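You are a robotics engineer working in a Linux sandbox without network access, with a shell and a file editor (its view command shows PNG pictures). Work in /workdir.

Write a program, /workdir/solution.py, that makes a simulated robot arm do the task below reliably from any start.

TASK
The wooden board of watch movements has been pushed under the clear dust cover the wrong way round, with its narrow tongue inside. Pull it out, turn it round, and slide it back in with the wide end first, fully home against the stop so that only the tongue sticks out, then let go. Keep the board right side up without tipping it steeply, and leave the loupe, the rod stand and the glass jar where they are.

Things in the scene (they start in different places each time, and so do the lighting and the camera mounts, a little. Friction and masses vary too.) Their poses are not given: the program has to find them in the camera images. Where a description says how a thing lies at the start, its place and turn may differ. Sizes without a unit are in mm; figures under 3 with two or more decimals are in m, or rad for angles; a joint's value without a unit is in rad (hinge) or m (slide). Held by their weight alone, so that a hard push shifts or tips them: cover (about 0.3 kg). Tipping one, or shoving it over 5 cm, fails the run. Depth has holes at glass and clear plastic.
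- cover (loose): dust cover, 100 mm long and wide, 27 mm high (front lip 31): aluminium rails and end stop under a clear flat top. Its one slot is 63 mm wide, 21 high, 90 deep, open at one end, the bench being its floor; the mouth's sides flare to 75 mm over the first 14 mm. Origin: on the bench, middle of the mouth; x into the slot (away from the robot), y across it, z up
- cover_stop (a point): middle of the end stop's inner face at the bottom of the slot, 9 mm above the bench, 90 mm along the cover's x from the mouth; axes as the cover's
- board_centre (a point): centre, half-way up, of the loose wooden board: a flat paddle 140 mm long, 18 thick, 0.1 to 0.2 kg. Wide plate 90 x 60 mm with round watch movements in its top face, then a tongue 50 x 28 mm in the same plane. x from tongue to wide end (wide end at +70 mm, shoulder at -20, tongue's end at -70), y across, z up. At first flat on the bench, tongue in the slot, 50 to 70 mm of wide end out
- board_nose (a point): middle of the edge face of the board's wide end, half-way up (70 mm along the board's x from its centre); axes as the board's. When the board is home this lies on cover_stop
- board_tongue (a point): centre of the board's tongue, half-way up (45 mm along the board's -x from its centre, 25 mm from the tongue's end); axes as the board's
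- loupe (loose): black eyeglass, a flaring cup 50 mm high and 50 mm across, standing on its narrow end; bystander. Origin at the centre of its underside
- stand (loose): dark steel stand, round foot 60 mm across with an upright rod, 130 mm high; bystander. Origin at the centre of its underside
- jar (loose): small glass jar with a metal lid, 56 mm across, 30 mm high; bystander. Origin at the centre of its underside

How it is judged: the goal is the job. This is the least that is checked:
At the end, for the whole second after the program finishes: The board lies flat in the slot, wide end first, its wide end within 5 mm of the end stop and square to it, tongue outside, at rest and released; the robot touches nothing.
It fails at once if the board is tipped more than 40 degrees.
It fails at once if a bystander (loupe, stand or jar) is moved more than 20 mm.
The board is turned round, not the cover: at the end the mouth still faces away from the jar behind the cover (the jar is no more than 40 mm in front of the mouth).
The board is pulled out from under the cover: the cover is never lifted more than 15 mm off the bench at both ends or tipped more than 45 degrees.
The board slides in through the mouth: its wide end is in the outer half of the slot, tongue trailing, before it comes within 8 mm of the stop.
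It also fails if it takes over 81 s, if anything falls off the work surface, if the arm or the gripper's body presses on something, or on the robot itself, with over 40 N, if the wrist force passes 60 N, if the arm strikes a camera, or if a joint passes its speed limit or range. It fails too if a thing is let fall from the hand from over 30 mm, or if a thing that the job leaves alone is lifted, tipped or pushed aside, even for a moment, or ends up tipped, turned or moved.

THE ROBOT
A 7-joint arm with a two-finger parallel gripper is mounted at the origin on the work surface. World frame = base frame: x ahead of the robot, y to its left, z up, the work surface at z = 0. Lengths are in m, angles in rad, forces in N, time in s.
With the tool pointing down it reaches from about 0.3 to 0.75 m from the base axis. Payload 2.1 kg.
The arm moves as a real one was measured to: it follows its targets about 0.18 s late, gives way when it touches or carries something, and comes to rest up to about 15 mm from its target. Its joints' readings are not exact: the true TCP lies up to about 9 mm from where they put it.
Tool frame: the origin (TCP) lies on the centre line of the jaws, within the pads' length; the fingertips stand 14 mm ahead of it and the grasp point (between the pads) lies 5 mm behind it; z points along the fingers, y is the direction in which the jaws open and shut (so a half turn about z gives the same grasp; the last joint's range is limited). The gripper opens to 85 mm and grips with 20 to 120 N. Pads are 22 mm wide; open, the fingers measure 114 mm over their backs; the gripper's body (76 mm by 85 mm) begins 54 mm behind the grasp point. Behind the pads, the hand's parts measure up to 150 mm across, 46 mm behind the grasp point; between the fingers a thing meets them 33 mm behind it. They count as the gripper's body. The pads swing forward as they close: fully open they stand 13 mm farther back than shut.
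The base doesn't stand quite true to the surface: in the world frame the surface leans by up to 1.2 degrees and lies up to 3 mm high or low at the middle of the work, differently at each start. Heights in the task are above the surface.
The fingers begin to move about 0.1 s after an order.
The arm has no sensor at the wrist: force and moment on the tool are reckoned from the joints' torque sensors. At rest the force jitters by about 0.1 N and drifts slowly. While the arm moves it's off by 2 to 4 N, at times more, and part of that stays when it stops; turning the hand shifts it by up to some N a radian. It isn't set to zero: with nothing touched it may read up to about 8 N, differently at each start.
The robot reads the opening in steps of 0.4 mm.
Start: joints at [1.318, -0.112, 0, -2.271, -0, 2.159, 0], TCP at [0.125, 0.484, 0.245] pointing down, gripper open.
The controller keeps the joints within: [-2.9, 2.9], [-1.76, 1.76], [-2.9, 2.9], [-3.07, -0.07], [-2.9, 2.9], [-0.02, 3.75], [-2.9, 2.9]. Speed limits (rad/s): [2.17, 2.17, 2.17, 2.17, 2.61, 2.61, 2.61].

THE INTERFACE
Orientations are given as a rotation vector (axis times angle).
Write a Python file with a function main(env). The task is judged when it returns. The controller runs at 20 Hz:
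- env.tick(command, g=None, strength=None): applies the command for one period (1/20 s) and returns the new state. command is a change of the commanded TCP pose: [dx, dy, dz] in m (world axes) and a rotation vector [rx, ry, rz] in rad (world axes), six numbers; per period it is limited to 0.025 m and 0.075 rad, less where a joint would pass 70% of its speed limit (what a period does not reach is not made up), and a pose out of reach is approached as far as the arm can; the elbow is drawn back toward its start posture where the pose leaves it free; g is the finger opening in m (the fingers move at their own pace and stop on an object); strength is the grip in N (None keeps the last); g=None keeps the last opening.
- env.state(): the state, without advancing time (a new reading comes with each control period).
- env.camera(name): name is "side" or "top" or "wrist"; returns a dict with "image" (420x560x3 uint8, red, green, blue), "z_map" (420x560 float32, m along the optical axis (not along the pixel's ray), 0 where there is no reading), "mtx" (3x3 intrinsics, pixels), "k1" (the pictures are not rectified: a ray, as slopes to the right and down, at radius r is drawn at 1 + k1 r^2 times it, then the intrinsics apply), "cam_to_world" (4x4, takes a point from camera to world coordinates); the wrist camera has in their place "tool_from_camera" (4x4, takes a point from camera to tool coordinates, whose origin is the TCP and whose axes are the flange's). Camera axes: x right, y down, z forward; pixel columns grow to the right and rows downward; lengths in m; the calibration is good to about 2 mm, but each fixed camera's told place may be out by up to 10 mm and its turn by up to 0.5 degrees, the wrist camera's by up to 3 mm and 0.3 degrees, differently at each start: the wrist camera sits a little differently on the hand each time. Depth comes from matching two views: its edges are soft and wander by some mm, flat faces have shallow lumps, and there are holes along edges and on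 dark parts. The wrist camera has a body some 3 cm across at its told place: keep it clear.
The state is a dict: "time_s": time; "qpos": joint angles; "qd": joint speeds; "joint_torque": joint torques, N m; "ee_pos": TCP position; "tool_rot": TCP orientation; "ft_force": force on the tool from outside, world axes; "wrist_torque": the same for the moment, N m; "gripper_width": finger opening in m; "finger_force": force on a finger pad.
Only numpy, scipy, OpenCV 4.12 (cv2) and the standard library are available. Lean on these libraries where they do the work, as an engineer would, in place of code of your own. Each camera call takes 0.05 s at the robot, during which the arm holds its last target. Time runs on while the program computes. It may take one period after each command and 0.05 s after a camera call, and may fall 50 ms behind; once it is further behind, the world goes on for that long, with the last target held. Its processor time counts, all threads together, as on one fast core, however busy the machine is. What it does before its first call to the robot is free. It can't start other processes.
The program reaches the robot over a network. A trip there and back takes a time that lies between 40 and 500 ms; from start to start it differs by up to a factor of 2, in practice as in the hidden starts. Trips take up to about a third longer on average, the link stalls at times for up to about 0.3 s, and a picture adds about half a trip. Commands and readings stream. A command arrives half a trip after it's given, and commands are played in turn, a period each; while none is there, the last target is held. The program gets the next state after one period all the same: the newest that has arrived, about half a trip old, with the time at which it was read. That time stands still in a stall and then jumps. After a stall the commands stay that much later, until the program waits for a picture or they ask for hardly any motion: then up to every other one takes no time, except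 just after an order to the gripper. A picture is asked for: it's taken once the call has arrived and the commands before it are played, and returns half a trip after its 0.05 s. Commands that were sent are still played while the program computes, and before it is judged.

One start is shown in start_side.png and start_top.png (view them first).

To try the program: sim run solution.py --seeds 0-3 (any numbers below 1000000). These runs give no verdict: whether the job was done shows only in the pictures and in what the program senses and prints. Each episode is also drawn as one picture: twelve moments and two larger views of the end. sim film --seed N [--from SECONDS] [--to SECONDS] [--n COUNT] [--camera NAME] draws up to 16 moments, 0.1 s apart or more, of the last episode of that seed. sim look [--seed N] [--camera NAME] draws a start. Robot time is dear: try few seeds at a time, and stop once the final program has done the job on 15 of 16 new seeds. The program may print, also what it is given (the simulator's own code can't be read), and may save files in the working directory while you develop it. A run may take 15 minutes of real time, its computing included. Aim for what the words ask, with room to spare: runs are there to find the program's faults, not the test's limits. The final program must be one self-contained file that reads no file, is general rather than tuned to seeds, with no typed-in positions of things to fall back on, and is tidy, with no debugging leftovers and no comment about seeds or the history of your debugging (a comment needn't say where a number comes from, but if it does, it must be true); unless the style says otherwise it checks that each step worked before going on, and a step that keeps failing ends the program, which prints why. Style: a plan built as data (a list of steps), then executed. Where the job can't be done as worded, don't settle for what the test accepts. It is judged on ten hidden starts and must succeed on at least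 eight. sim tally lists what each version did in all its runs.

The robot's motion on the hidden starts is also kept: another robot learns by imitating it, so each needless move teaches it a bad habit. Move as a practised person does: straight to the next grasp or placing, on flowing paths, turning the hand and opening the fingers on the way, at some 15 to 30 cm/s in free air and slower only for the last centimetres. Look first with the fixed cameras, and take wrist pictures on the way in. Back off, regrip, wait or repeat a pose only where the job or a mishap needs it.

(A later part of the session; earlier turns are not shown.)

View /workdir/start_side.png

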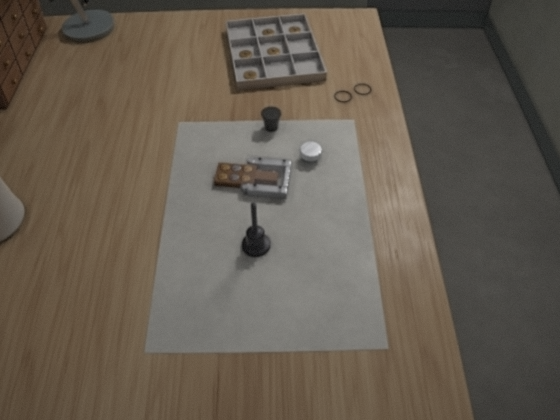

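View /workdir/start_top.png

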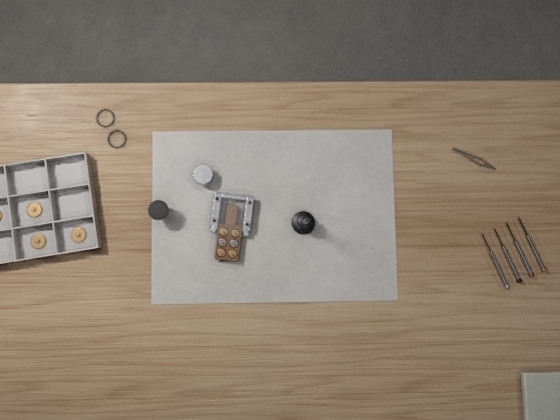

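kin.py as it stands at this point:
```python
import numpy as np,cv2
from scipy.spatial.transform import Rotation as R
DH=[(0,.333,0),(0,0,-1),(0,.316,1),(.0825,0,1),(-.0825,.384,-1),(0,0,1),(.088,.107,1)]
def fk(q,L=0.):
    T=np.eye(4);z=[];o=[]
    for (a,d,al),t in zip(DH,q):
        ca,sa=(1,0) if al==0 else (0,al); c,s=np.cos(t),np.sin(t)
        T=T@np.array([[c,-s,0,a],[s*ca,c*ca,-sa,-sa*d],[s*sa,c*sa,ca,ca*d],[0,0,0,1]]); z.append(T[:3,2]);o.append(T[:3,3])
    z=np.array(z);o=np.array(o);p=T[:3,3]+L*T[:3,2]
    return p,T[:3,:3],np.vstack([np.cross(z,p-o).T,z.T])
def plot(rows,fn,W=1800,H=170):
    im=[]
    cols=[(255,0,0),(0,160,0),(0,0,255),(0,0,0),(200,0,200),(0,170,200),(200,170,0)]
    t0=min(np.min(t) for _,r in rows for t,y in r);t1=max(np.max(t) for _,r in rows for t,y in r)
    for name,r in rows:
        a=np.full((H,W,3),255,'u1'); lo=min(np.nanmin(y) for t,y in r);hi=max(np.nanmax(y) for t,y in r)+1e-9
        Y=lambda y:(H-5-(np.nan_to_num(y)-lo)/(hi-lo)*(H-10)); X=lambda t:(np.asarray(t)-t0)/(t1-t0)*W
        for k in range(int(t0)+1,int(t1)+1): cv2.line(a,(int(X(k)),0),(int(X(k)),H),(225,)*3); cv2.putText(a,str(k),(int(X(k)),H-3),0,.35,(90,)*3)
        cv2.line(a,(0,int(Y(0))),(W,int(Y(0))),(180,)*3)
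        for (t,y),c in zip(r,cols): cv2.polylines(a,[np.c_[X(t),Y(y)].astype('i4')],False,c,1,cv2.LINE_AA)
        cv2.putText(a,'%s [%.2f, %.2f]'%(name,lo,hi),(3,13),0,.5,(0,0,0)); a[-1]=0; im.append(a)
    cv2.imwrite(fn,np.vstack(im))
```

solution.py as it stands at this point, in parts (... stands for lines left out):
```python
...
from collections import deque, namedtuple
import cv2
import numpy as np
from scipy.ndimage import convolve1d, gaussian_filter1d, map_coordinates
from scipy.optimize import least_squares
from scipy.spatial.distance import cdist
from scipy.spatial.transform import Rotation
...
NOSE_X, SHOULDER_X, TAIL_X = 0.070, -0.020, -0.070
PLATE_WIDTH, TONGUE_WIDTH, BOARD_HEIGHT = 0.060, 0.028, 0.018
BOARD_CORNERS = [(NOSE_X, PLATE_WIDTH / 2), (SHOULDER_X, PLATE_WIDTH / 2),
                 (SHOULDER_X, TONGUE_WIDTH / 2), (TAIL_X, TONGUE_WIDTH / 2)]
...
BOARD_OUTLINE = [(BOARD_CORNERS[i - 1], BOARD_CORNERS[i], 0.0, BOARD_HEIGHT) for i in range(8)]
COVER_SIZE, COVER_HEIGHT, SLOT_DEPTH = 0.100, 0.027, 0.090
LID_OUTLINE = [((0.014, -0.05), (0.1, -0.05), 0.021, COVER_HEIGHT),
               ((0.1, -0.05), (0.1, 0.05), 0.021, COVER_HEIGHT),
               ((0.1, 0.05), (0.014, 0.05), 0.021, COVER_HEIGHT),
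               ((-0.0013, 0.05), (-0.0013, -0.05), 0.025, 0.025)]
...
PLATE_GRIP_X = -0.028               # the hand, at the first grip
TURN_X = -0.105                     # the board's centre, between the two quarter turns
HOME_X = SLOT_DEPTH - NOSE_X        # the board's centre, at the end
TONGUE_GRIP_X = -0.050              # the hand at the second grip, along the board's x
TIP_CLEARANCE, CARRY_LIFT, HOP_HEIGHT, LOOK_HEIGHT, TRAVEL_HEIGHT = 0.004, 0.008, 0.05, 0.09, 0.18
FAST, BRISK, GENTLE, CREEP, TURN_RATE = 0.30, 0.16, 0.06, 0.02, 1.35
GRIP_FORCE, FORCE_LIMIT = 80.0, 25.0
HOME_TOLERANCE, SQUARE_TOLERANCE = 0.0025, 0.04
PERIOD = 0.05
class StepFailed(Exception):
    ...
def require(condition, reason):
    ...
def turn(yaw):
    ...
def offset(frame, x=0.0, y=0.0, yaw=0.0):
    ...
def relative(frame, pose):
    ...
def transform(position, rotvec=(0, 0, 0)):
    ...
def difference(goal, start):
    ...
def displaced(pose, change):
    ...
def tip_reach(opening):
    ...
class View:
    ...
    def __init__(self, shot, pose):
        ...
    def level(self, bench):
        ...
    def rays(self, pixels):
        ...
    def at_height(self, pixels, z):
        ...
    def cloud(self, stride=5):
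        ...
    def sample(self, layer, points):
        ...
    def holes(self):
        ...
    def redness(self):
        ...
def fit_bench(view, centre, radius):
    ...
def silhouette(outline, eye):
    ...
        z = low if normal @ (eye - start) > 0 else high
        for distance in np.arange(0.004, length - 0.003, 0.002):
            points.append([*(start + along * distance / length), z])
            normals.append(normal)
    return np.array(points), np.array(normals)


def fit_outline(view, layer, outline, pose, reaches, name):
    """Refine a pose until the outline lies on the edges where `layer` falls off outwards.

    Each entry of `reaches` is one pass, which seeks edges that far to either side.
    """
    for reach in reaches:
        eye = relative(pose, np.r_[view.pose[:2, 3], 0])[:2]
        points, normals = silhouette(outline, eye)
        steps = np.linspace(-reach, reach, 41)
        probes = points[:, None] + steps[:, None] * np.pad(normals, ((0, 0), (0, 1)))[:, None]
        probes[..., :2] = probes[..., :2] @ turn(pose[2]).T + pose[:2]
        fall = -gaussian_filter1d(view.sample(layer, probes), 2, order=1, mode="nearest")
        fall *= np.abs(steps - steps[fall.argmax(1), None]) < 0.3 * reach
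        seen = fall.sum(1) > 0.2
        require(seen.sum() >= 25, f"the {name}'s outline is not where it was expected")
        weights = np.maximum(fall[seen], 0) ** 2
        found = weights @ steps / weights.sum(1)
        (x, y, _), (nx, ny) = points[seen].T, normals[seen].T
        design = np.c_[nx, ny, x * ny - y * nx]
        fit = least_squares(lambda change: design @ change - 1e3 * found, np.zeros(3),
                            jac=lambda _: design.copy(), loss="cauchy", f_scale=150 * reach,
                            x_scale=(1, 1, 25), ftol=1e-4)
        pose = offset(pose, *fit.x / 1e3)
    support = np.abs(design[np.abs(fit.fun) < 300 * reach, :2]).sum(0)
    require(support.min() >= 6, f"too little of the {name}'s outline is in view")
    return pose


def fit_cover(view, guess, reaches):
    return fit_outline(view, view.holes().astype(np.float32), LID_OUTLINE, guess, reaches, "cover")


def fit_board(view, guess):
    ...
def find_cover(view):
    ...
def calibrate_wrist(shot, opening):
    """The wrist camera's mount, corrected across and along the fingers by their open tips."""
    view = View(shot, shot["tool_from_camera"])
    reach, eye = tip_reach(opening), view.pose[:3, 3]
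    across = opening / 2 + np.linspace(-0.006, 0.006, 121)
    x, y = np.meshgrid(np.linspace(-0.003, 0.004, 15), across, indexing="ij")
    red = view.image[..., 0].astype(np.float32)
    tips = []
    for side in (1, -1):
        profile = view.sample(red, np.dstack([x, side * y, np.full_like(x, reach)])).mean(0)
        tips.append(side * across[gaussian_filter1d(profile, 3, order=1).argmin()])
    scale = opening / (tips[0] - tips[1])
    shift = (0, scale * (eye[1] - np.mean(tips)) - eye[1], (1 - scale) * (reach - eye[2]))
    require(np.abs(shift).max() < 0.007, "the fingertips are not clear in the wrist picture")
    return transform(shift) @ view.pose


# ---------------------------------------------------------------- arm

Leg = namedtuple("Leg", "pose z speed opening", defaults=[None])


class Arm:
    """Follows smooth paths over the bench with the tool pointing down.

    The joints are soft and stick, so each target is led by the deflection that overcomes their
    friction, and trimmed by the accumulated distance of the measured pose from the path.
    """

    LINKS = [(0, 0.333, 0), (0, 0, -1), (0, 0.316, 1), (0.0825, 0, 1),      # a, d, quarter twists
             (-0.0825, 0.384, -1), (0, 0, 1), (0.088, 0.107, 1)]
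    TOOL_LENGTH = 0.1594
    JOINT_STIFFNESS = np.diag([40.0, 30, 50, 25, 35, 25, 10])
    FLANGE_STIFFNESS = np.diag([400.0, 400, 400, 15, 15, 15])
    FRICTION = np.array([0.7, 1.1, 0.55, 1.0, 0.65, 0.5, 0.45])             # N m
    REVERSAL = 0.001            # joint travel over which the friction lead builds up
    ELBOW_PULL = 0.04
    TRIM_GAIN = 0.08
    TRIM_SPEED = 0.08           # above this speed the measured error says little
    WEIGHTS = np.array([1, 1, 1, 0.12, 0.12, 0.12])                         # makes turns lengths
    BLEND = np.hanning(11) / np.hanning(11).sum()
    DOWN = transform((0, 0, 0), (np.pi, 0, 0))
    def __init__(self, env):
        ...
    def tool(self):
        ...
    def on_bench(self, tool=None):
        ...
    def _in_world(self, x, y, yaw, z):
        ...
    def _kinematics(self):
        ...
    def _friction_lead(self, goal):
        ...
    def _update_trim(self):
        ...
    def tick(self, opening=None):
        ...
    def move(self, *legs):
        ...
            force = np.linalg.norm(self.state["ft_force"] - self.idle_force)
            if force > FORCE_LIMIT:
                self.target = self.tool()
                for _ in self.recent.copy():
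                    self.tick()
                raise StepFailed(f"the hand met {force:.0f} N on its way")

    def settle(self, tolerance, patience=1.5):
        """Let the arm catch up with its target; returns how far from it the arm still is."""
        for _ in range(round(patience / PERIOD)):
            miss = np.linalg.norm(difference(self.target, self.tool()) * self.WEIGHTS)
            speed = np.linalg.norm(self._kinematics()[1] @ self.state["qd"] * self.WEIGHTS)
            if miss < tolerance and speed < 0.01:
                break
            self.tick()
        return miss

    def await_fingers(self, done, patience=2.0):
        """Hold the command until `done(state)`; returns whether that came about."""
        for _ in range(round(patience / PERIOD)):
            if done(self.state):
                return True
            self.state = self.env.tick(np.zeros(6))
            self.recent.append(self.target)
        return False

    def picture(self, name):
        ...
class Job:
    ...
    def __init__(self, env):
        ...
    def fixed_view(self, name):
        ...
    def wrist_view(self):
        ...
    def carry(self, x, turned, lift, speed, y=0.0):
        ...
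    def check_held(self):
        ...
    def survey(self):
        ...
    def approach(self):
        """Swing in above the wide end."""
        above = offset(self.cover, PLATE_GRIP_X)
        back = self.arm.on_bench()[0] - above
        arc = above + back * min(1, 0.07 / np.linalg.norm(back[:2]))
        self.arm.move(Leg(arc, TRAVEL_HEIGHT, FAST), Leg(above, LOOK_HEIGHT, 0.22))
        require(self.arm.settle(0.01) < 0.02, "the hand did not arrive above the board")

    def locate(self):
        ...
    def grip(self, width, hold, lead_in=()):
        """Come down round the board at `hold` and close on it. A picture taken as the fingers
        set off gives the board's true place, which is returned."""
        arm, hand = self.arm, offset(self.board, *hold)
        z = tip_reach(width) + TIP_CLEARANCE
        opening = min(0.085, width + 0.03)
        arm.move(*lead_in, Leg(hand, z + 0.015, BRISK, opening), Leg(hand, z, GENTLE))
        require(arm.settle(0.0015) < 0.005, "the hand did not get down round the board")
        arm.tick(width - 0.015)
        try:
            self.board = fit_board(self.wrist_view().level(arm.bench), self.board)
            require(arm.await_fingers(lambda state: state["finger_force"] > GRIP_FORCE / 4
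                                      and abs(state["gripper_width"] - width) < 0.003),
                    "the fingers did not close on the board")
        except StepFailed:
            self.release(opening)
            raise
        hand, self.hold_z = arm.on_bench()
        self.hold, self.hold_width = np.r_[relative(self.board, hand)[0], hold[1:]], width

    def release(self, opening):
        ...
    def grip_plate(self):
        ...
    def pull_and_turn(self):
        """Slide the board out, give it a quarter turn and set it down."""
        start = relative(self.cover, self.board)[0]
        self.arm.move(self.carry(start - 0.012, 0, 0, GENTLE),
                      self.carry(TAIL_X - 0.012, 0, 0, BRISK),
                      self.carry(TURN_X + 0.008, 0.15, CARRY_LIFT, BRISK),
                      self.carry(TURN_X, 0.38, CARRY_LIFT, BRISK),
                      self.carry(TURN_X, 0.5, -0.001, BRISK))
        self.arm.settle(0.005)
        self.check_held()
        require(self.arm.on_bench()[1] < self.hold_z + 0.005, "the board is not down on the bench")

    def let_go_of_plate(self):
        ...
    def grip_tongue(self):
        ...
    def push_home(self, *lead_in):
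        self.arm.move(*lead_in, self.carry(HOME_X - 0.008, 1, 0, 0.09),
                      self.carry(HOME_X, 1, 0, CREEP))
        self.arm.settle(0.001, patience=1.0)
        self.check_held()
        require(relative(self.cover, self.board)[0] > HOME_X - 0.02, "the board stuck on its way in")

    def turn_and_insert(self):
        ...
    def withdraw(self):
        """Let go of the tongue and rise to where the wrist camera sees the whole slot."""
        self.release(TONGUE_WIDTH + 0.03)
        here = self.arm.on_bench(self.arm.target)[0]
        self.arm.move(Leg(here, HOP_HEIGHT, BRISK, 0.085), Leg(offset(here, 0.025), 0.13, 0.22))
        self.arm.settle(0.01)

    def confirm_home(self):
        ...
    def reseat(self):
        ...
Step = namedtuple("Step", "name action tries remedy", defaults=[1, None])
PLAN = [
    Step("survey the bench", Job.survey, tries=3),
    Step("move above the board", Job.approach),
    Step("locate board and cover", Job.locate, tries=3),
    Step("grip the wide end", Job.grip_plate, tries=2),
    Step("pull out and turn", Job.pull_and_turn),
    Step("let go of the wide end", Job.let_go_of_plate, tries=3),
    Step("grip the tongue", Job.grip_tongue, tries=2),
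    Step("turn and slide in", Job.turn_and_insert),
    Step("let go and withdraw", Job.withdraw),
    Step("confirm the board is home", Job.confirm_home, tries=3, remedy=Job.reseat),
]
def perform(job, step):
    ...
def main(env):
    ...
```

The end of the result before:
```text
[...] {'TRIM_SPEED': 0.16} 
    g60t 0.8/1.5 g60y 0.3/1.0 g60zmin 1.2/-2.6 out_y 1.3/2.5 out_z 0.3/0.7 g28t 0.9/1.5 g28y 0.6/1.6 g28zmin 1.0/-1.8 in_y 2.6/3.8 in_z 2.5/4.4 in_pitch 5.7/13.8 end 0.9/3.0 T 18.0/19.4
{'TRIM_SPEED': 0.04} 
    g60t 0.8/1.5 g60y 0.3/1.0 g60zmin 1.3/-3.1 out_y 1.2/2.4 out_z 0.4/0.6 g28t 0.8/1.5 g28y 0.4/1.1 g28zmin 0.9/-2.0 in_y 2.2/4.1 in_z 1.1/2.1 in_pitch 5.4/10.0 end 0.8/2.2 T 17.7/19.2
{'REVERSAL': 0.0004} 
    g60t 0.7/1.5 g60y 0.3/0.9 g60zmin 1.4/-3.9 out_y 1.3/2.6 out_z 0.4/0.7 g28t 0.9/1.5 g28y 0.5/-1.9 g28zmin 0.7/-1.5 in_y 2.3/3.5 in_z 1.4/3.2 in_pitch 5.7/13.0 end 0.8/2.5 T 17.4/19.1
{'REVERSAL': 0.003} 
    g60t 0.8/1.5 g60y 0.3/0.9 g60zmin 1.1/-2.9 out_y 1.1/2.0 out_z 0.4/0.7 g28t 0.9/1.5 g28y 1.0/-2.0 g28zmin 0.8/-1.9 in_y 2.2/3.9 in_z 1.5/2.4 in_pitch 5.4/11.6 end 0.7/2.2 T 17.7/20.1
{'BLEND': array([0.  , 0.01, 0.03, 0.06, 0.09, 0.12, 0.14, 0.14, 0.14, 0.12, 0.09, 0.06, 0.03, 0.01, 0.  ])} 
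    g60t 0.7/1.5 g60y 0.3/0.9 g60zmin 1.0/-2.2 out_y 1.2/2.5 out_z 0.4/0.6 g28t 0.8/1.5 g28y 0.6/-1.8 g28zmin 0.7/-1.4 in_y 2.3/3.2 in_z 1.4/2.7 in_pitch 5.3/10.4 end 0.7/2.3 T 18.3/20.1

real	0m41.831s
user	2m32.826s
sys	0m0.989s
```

```bash
cd /workdir; python3 - <<'E'
s=open('solution.py').read()
def rep(a,b):
    global s
    assert s.count(a)==1,a
    s=s.replace(a,b)
rep("TRIM_GAIN = 0.08","TRIM_GAIN = 0.07");rep("TRIM_SPEED = 0.08","TRIM_SPEED = 0.05");rep("np.hanning(11) / np.hanning(11).sum()","np.hanning(13) / np.hanning(13).sum()")
a=s.index("    def settle(");b=s.index("    def await_fingers")
s=s[:a]+'''    def within(self, along, across, height, yaw=0.08):
        """Whether the hand is this close to its target."""
        (goal, goal_z), (pose, z) = self.on_bench(self.target), self.on_bench()
        return np.all(np.abs([*relative(goal, pose), z - goal_z]) < (along, across, yaw, height))

    def settle(self, along=0.015, across=0.015, height=0.015, patience=1.5):
        """Give the arm time to come to rest this close to its target."""
        for _ in range(round(patience / PERIOD)):
            speed = np.linalg.norm(self._kinematics()[1] @ self.state["qd"] * self.WEIGHTS)
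            if speed < 0.01 and self.within(along, across, height):
                break
            self.tick()

'''+s[b:]
rep('''        require(self.arm.settle(0.01) < 0.02, "the''','''        self.arm.settle()
        require(self.arm.within(0.02, 0.02, 0.02), "the''')
rep('''        require(arm.settle(0.0015) < 0.005, "the''','''        arm.settle(0.005, 0.0015, 0.002)
        require(arm.within(0.008, 0.004, 0.004), "the''')
rep("self.arm.settle(0.005)","self.arm.settle(height=0.003)")
rep("self.arm.settle(0.001, patience=1.0)","self.arm.settle(along=0.0007, patience=1.0)")
rep("self.arm.settle(0.01)","self.arm.settle()")
open('solution.py','w').write(s)
E
cat > tail.py <<'E'

import pickle as _pk, time as _tm
_main=main
def main(env):
    np.set_printoptions(precision=1,suppress=True,linewidth=200,floatmode='fixed')
    rec=dict(log=[],fits=[],steps=[]);G=globals();J=[]
    class E:
        state=staticmethod(env.state)
        def camera(s,n):
            c=env.camera(n)
            if n=='top': rec['k']=int(abs(c['cam_to_world'][0,3])*1e7)%100000
            return c
        def tick(s,c,g=None,st=None):
            r=env.tick(c,g,st);a=J[0].arm;rec['log'].append((a.target,a.sent,a.trim,r));return r
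    p0,f0=perform,fit_outline
    def pf(job,step):
        J[:]=[job];ok=p0(job,step);rec['steps'].append((step.name,job.arm.state['time_s'],job.cover,job.board,job.hold,job.hold_z));rec['bench']=job.arm.bench;rec['mount']=job.mount
        return ok
    def ff(view,layer,outline,pose,reaches,name):
        e=[name,view.image,view.depth,view.matrix,view.distortion,view.pose,pose,None,reaches];rec['fits'].append(e)
        e[7]=f0(view,layer,outline,pose,reaches,name);return e[7]
    G['perform'],G['fit_outline']=pf,ff
    try: _main(E())
    finally:
        print('key',rec['k'],'times',[round(s[1],1) for s in rec['steps']])
        print(' '.join(e[0][0]+str(None if e[7] is None else relative(e[6],e[7])*1e3) for e in rec['fits']))
        _pk.dump(rec,open('/workdir/data/r_%d.pkl'%rec['k'],'wb'))
E
cat > an.py <<'E'
import sys,pickle,solution as S
from kin import *
r=pickle.load(open('data/r_%s.pkl'%sys.argv[1],'rb'));ims=[]
for name,im,z,K,d,T,g,p,_ in r['fits']:
    im=cv2.convertScaleAbs(im[...,::-1],alpha=1.4)
    if name=='cover': im[z==0,0]=220
    for q,col in ((g,(0,0,255)),(p,(0,255,0))):
        if q is None or (q is g and p is not None): continue
        P,_=S.silhouette(S.LID_OUTLINE if name=='cover' else S.BOARD_OUTLINE,S.relative(q,np.r_[T[:2,3],0])[:2]);P[:,:2]=P[:,:2]@S.turn(q[2]).T+q[:2]
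        uv=cv2.projectPoints((P-T[:3,3])@T[:3,:3],np.zeros(3),np.zeros(3),K,d)[0][:,0]
        for u,v in uv.round().astype(int):
            if 0<=u<560 and 0<=v<420: im[v,u]=col
    if T[2,3]>.6: u,v=uv.mean(0);im=cv2.resize(cv2.getRectSubPix(im,(141,105),(int(u),int(v))),(560,420),interpolation=0)
    ims.append(im)
while len(ims)%3: ims.append(ims[0]*0)
cv2.imwrite('a.png',np.vstack([np.hstack(ims[i:i+3]) for i in range(0,len(ims),3)]))
c=r['steps'][min(3,len(r['steps'])-1)][2];W=np.linalg.inv(r['bench']@S.transform((c[0],c[1],0),(0,0,c[2])))
def loc(T): T=W@T@S.Arm.DOWN;return np.r_[T[:3,3],R.from_matrix(T[:3,:3]).as_euler('xyz')]*1e3
L=r['log'];t=np.array([l[3]['time_s'] for l in L]);A=np.array([loc(l[0]) for l in L]);B=np.array([loc(S.transform(l[3]['ee_pos'],l[3]['tool_rot'])) for l in L]);F=np.array([l[3]['ft_force'] for l in L])
lim=[(-170,0),(-10,10),(5,35),(-30,30),(-30,30),(-60,60)]
plot([(n,[(t+.35,A[:,i].clip(*lim[i])),(t,B[:,i].clip(*lim[i]))]) for i,n in enumerate('x y z roll pitch yaw'.split())]+[('F',[(t,f) for f in ((F-F[0])@W[:3,:3].T).T]),('grip',[(t,np.array([l[3]['gripper_width']*1e3 for l in L])),(t,np.array([l[3]['finger_force'] for l in L]))])],'b.png',1500,130)
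E
cat solution.py tail.py > dev.py; sim run dev.py --seeds 0; python3 an.py 95397
```

View /workdir/a.png

View /workdir/b.png

```text
seed 0: ran (20.99 s, 0.05 s of it while the program computed)
  peaks (forces smoothed over 0.04 s; joint_speed as a share of its limit): {'wrist_N': 12.41, 'joint_speed': 0.53}
  printed:
    The board is home: -0.2 mm from the stop, 0.7 degrees askew.
    key 95397 times [0.7, 4.2, 4.5, 6.4, 9.2, 9.6, 13.8, 17.5, 19.3, 19.6]
    c[ 0.7 -0.2  5.1] c[-9.1 -2.8  1.7] c[ 1.9 -4.6 17.3] b[-6.1 -1.2 10.3] b[ 0.6 -1.6 -2.3] c[-0.1  0.2  0.2] b[3.5 2.6 2.6] c[ 1.9 -3.5  8.3] b[ 2.6 -1.5 24.7]
seed 0 drawn, picture: /workdir/pics/film_8_0.png
1 run
```

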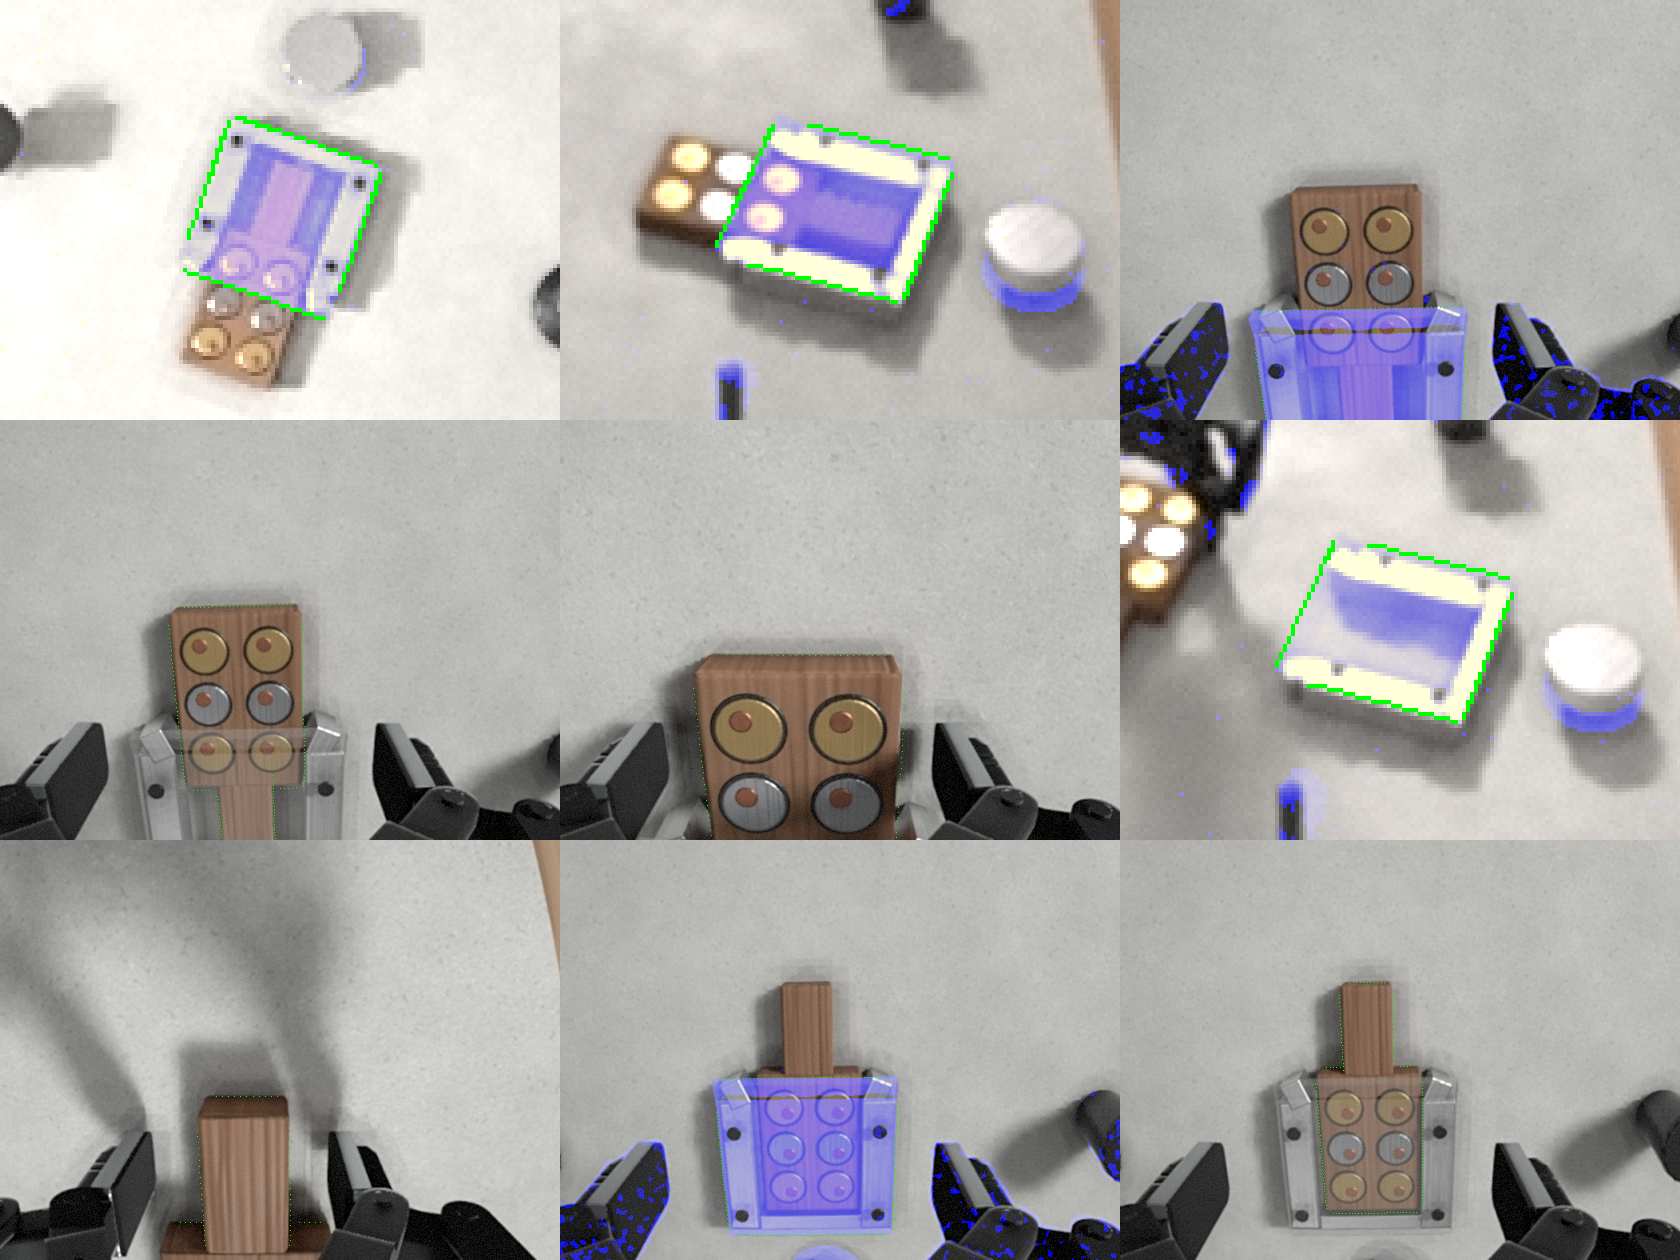

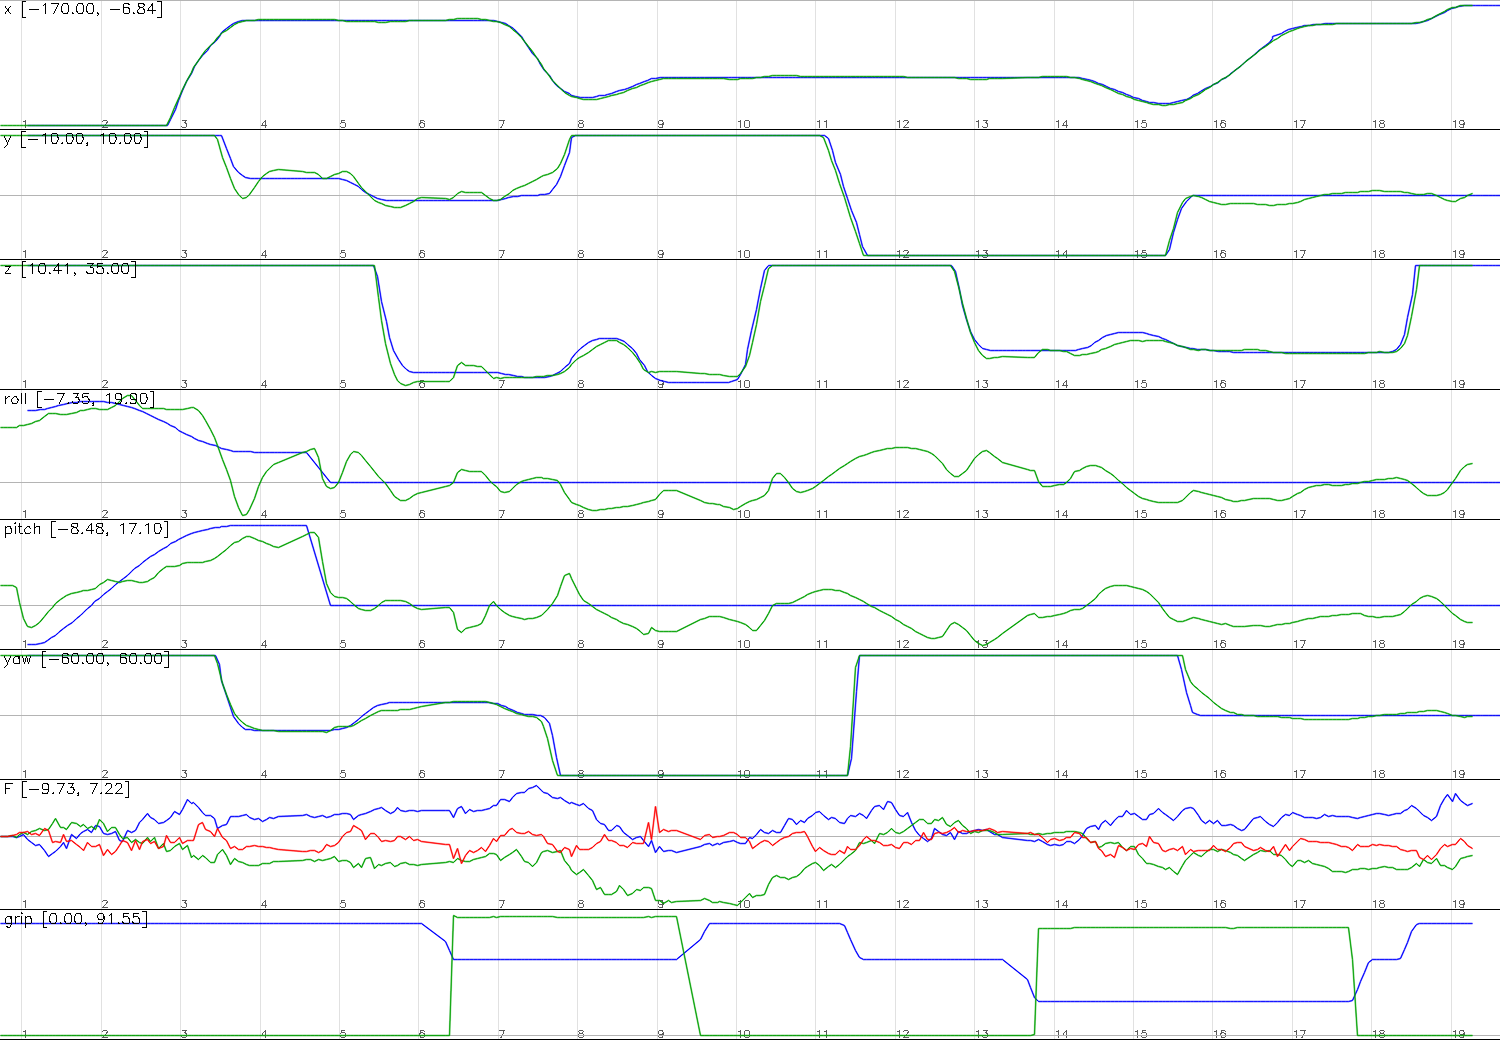

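```bash
cd /workdir; python3 - <<'E'
s=open('tail.py').read()
s=s.replace("    try: _main(E())\n","""    try:
        _main(E());j=J[0];c0=rec['fits'][1][7]
        print('cover shift',relative(c0,fit_cover(j.fixed_view('side').level(j.side_bench),c0,(.025,.007)))*1e3)
""")
open('tail.py','w').write(s)
E
cat solution.py tail.py > dev.py; sim run dev.py --seeds 1-4
```

View /workdir/pics/film_8_0.png

```text
seed 1: ran (20.59 s)
  peaks (forces smoothed over 0.04 s; joint_speed as a share of its limit): {'wrist_N': 13.14, 'joint_speed': 0.54}
  printed:
    The board is home: -2.0 mm from the stop, -1.2 degrees askew.
    cover shift [ 0.0  0.4 -1.2]
    key 56226 times [0.7, 3.9, 4.2, 6.1, 8.8, 9.2, 13.2, 16.8, 18.6, 18.9]
    c[1.0 0.3 7.1] c[  7.6 -14.2   9.5] c[ 10.8 -15.8  11.7] b[3.0 0.1 0.1] b[-0.5 -1.6  9.6] c[-0.0  0.3 -1.0] b[ 0.4  3.6 16.7] c[ 0.9 -3.5 -7.1] b[  3.6  -4.0 -28.0] c[ 0.0  0.4 -1.2]
seed 2: ran (21.18 s)
  peaks (forces smoothed over 0.04 s; joint_speed as a share of its limit): {'wrist_N': 13.79, 'joint_speed': 0.56}
  printed:
    The board is home: 0.1 mm from the stop, 1.5 degrees askew.
    cover shift [ 0.1  1.1 -8.7]
    key 63178 times [0.5, 4.3, 4.5, 6.4, 9.1, 9.4, 13.8, 17.4, 19.3, 19.6]
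    c[ 0.7 -0.2 -0.4] c[ 2.5 10.4  3.3] c[-0.3 -4.5 14.1] b[-2.7 -0.9 -7.0] b[ 0.4 -1.2 -2.3] c[-0.2  0.2 -0.4] b[ 4.7  2.2 -1.9] c[ 1.1 -2.1 -7.1] b[ 1.5 -1.4 20.3] c[ 0.1  1.1 -8.7]
seed 3: ran (21.11 s)
  peaks (forces smoothed over 0.04 s; joint_speed as a share of its limit): {'wrist_N': 13.65, 'joint_speed': 0.53}
  printed:
    The board is home: -2.0 mm from the stop, -0.4 degrees askew.
    cover shift [ 0.1 -0.2  9.8]
    key 2950 times [0.7, 4.5, 4.7, 6.7, 9.4, 9.8, 14.0, 17.6, 19.2, 19.5]
    c[ 0.7 -0.1 -3.0] c[ 5.2  2.6 -3.1] c[ 3.2  2.6 16.0] b[ 4.8 -0.3 -1.6] b[-1.9 -1.6 -1.9] c[-0.0 -0.0  2.4] b[2.1 3.4 1.5] c[-1.3 -3.4  6.1] b[ 1.3 -2.4  1.1] c[ 0.1 -0.2  9.8]
seed 4: ran (22.35 s)
  peaks (forces smoothed over 0.04 s; joint_speed as a share of its limit): {'wrist_N': 12.36, 'joint_speed': 0.52}
  printed:
    The board is home: 0.5 mm from the stop, 1.4 degrees askew.
    cover shift [-0.0  0.2 -1.6]
    key 32378 times [0.8, 4.8, 5.3, 7.3, 10.0, 10.5, 14.6, 18.4, 20.3, 20.7]
    c[ 0.8  0.2 -2.4] c[ 2.2 -8.0 11.6] c[ 9.7 -4.9 24.5] b[-2.4 -0.4 -2.2] b[-0.3 -1.8  3.8] c[-0.0  0.2 -1.4] b[-1.2  2.5 20.2] c[ 1.4 -3.1 -7.5] b[ 1.6 -1.9 18.0] c[-0.0  0.2 -1.6]
seed 1 drawn, picture: /workdir/pics/film_12_1.png
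seed 2 drawn, picture: /workdir/pics/film_12_2.png
seed 3 drawn, picture: /workdir/pics/film_12_3.png
seed 4 drawn, picture: /workdir/pics/film_12_4.png
4 run
```

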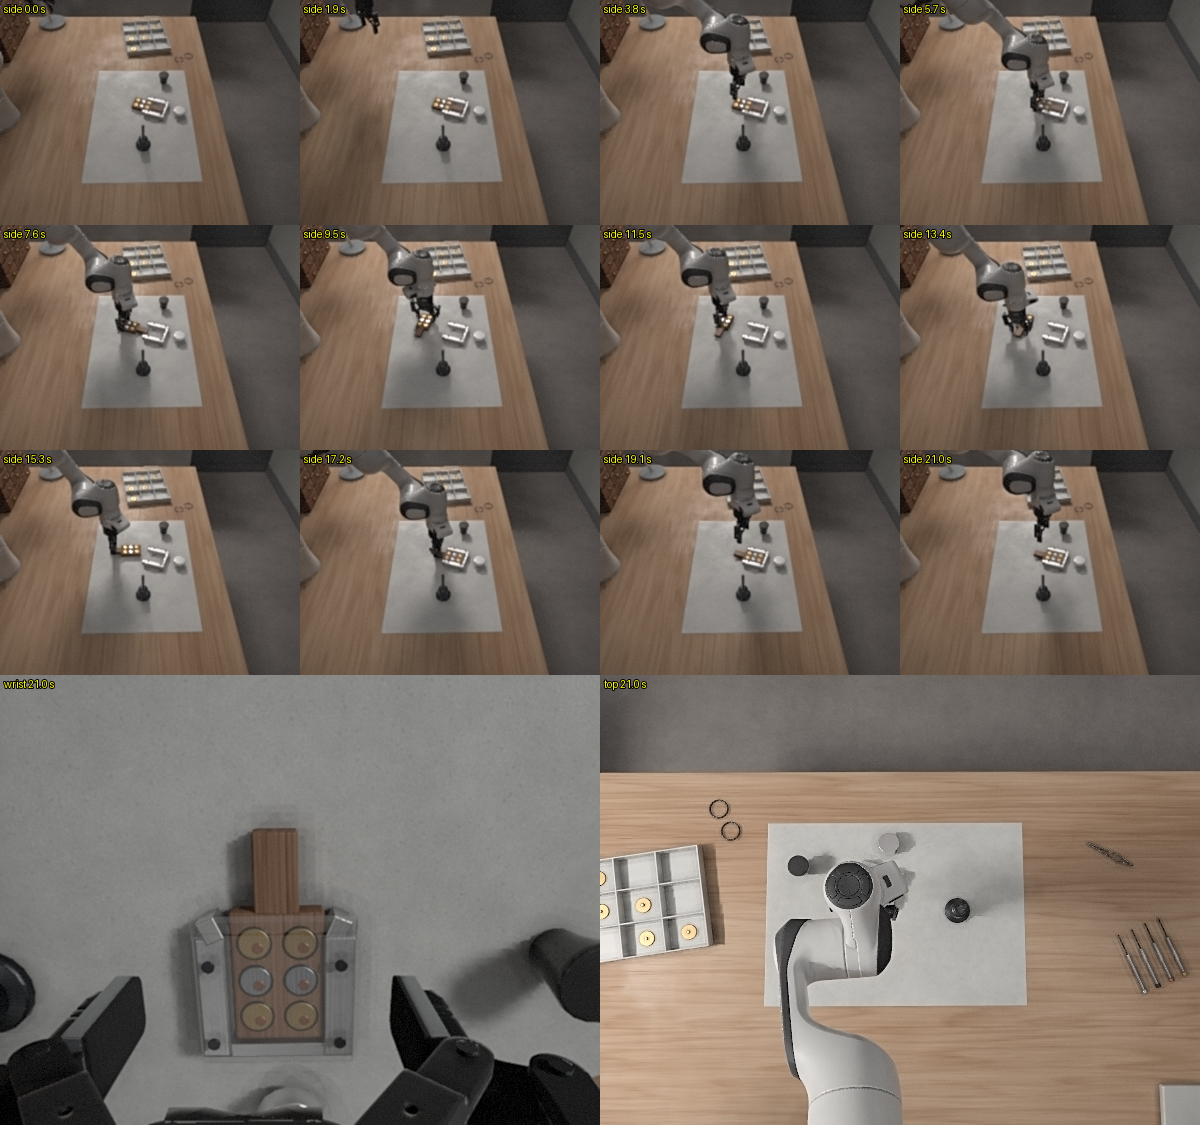

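```bash
cd /workdir; cat > an2.py <<'E'
import sys,pickle,solution as S
from kin import *
np.set_printoptions(precision=1,suppress=True,linewidth=200,floatmode='fixed')
o=[]
for k in sys.argv[1:]:
    r=pickle.load(open('data/r_%s.pkl'%k,'rb'));W=[f for f in r['fits'] if f[5][2,3]<.6 and f[0]=='board' and f[7] is not None];st=r['steps']
    print(k,'turned %.2f'%S.relative(st[3][3],st[4][3])[2],'hold',np.array(st[6][4])[0]*1e3,'mount',r['mount'][:3,3]*1e3)
    for i,f in enumerate(W):
        v=S.View(dict(image=f[1],z_map=f[2],mtx=f[3],k1=f[4][0]),f[5]);B=S.fit_bench(v,f[7][:2],.14)
        msg=['  dz %.1f'%((B@np.r_[f[7][:2],0,1])[2]*1e3),R.from_matrix(B[:3,:3]).as_rotvec()[:2]*1e3]
        if i in(0,len(W)-1):
            for rl in (0,1):
                if rl: v.level(B)
                c=S.fit_cover(v,st[-1][2],(.01,.003));b=S.fit_board(v,f[7]);msg+=[S.relative(c,b)*1e3]
        print(*msg)
    X,Y=np.meshgrid(np.arange(-.02,.11,.0003),np.arange(-.056,.056,.0003),indexing='ij');P=np.dstack([np.dstack([X,Y])@S.turn(c[2]).T+c[:2],X*0+.018])
    im=np.dstack([np.nan_to_num(v.sample(f[1][...,j].astype('f4'),P)) for j in (2,1,0)]);im=cv2.convertScaleAbs(im,alpha=1.6)
    for x in(0,.09): im[int((x+.02)/.0003),::8]=(0,255,0)
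    o.append(im)
while len(o)%5:o.append(o[0]*0)
cv2.imwrite('a.png',np.vstack([np.hstack(o[i:i+5]) for i in range(0,len(o),5)]))
E
python3 an2.py 95397 56226 63178 2950 32378
```

View /workdir/a.png

```text
95397 turned -1.56 hold -52.32600757748929 mount [ -72.4  -11.2 -126.7]
  dz -0.0 [-0.1  0.2] [   16.1     1.2 -3131.3] [   16.1     1.2 -3131.2]
  dz -0.1 [ 0.2 -1.1]
  dz -0.2 [ 4.5 -4.3]
  dz -0.4 [-3.4 -1.4] [20.2  1.8 11.7] [20.1  1.7 12.0]
56226 turned -1.55 hold -49.00383017752934 mount [ -72.4  -14.1 -127.1]
  dz -0.0 [0.2 0.7] [    7.0    -0.1 -3141.4] [   7.0   -0.1 3141.6]
  dz -0.6 [ 2.8 -0.7]
  dz -1.2 [ 0.6 -1.1]
  dz -0.6 [-2.9 -2.8] [ 22.0  -1.3 -21.3] [ 21.8  -1.5 -20.0]
63178 turned -1.55 hold -53.74817484362793 mount [ -72.4  -11.7 -128.2]
  dz -0.0 [-0.1  0.2] [  12.7    0.9 3134.7] [  12.7    0.9 3134.8]
  dz -0.1 [ 1.7 -0.3]
  dz 0.1 [-3.5  0.5]
  dz 0.0 [-4.7  0.8] [19.9  0.4 26.6] [19.9  0.3 28.7]
2950 turned -1.55 hold -51.50055734836867 mount [ -72.4  -12.0 -126.4]
  dz -0.0 [0.1 0.3] [   5.2    0.3 3140.0] [   5.2    0.3 3140.0]
  dz 0.6 [ 1.7 -1.9]
  dz -0.5 [-1.6 -0.1]
  dz -0.2 [-4.6 -0.6] [22.0  0.2 -6.8] [21.9  0.1 -6.2]
32378 turned 1.55 hold -47.71122338584453 mount [ -72.4  -12.1 -130.2]
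  dz 0.0 [-0.1 -0.2] [  12.4    0.4 3139.5] [  12.4    0.4 3138.9]
  dz -0.8 [-1.4 -1.8]
  dz 0.8 [2.8 0.7]
  dz -1.2 [-4.8 -2.0] [19.5  1.0 29.0] [19.5  0.7 20.3]
```

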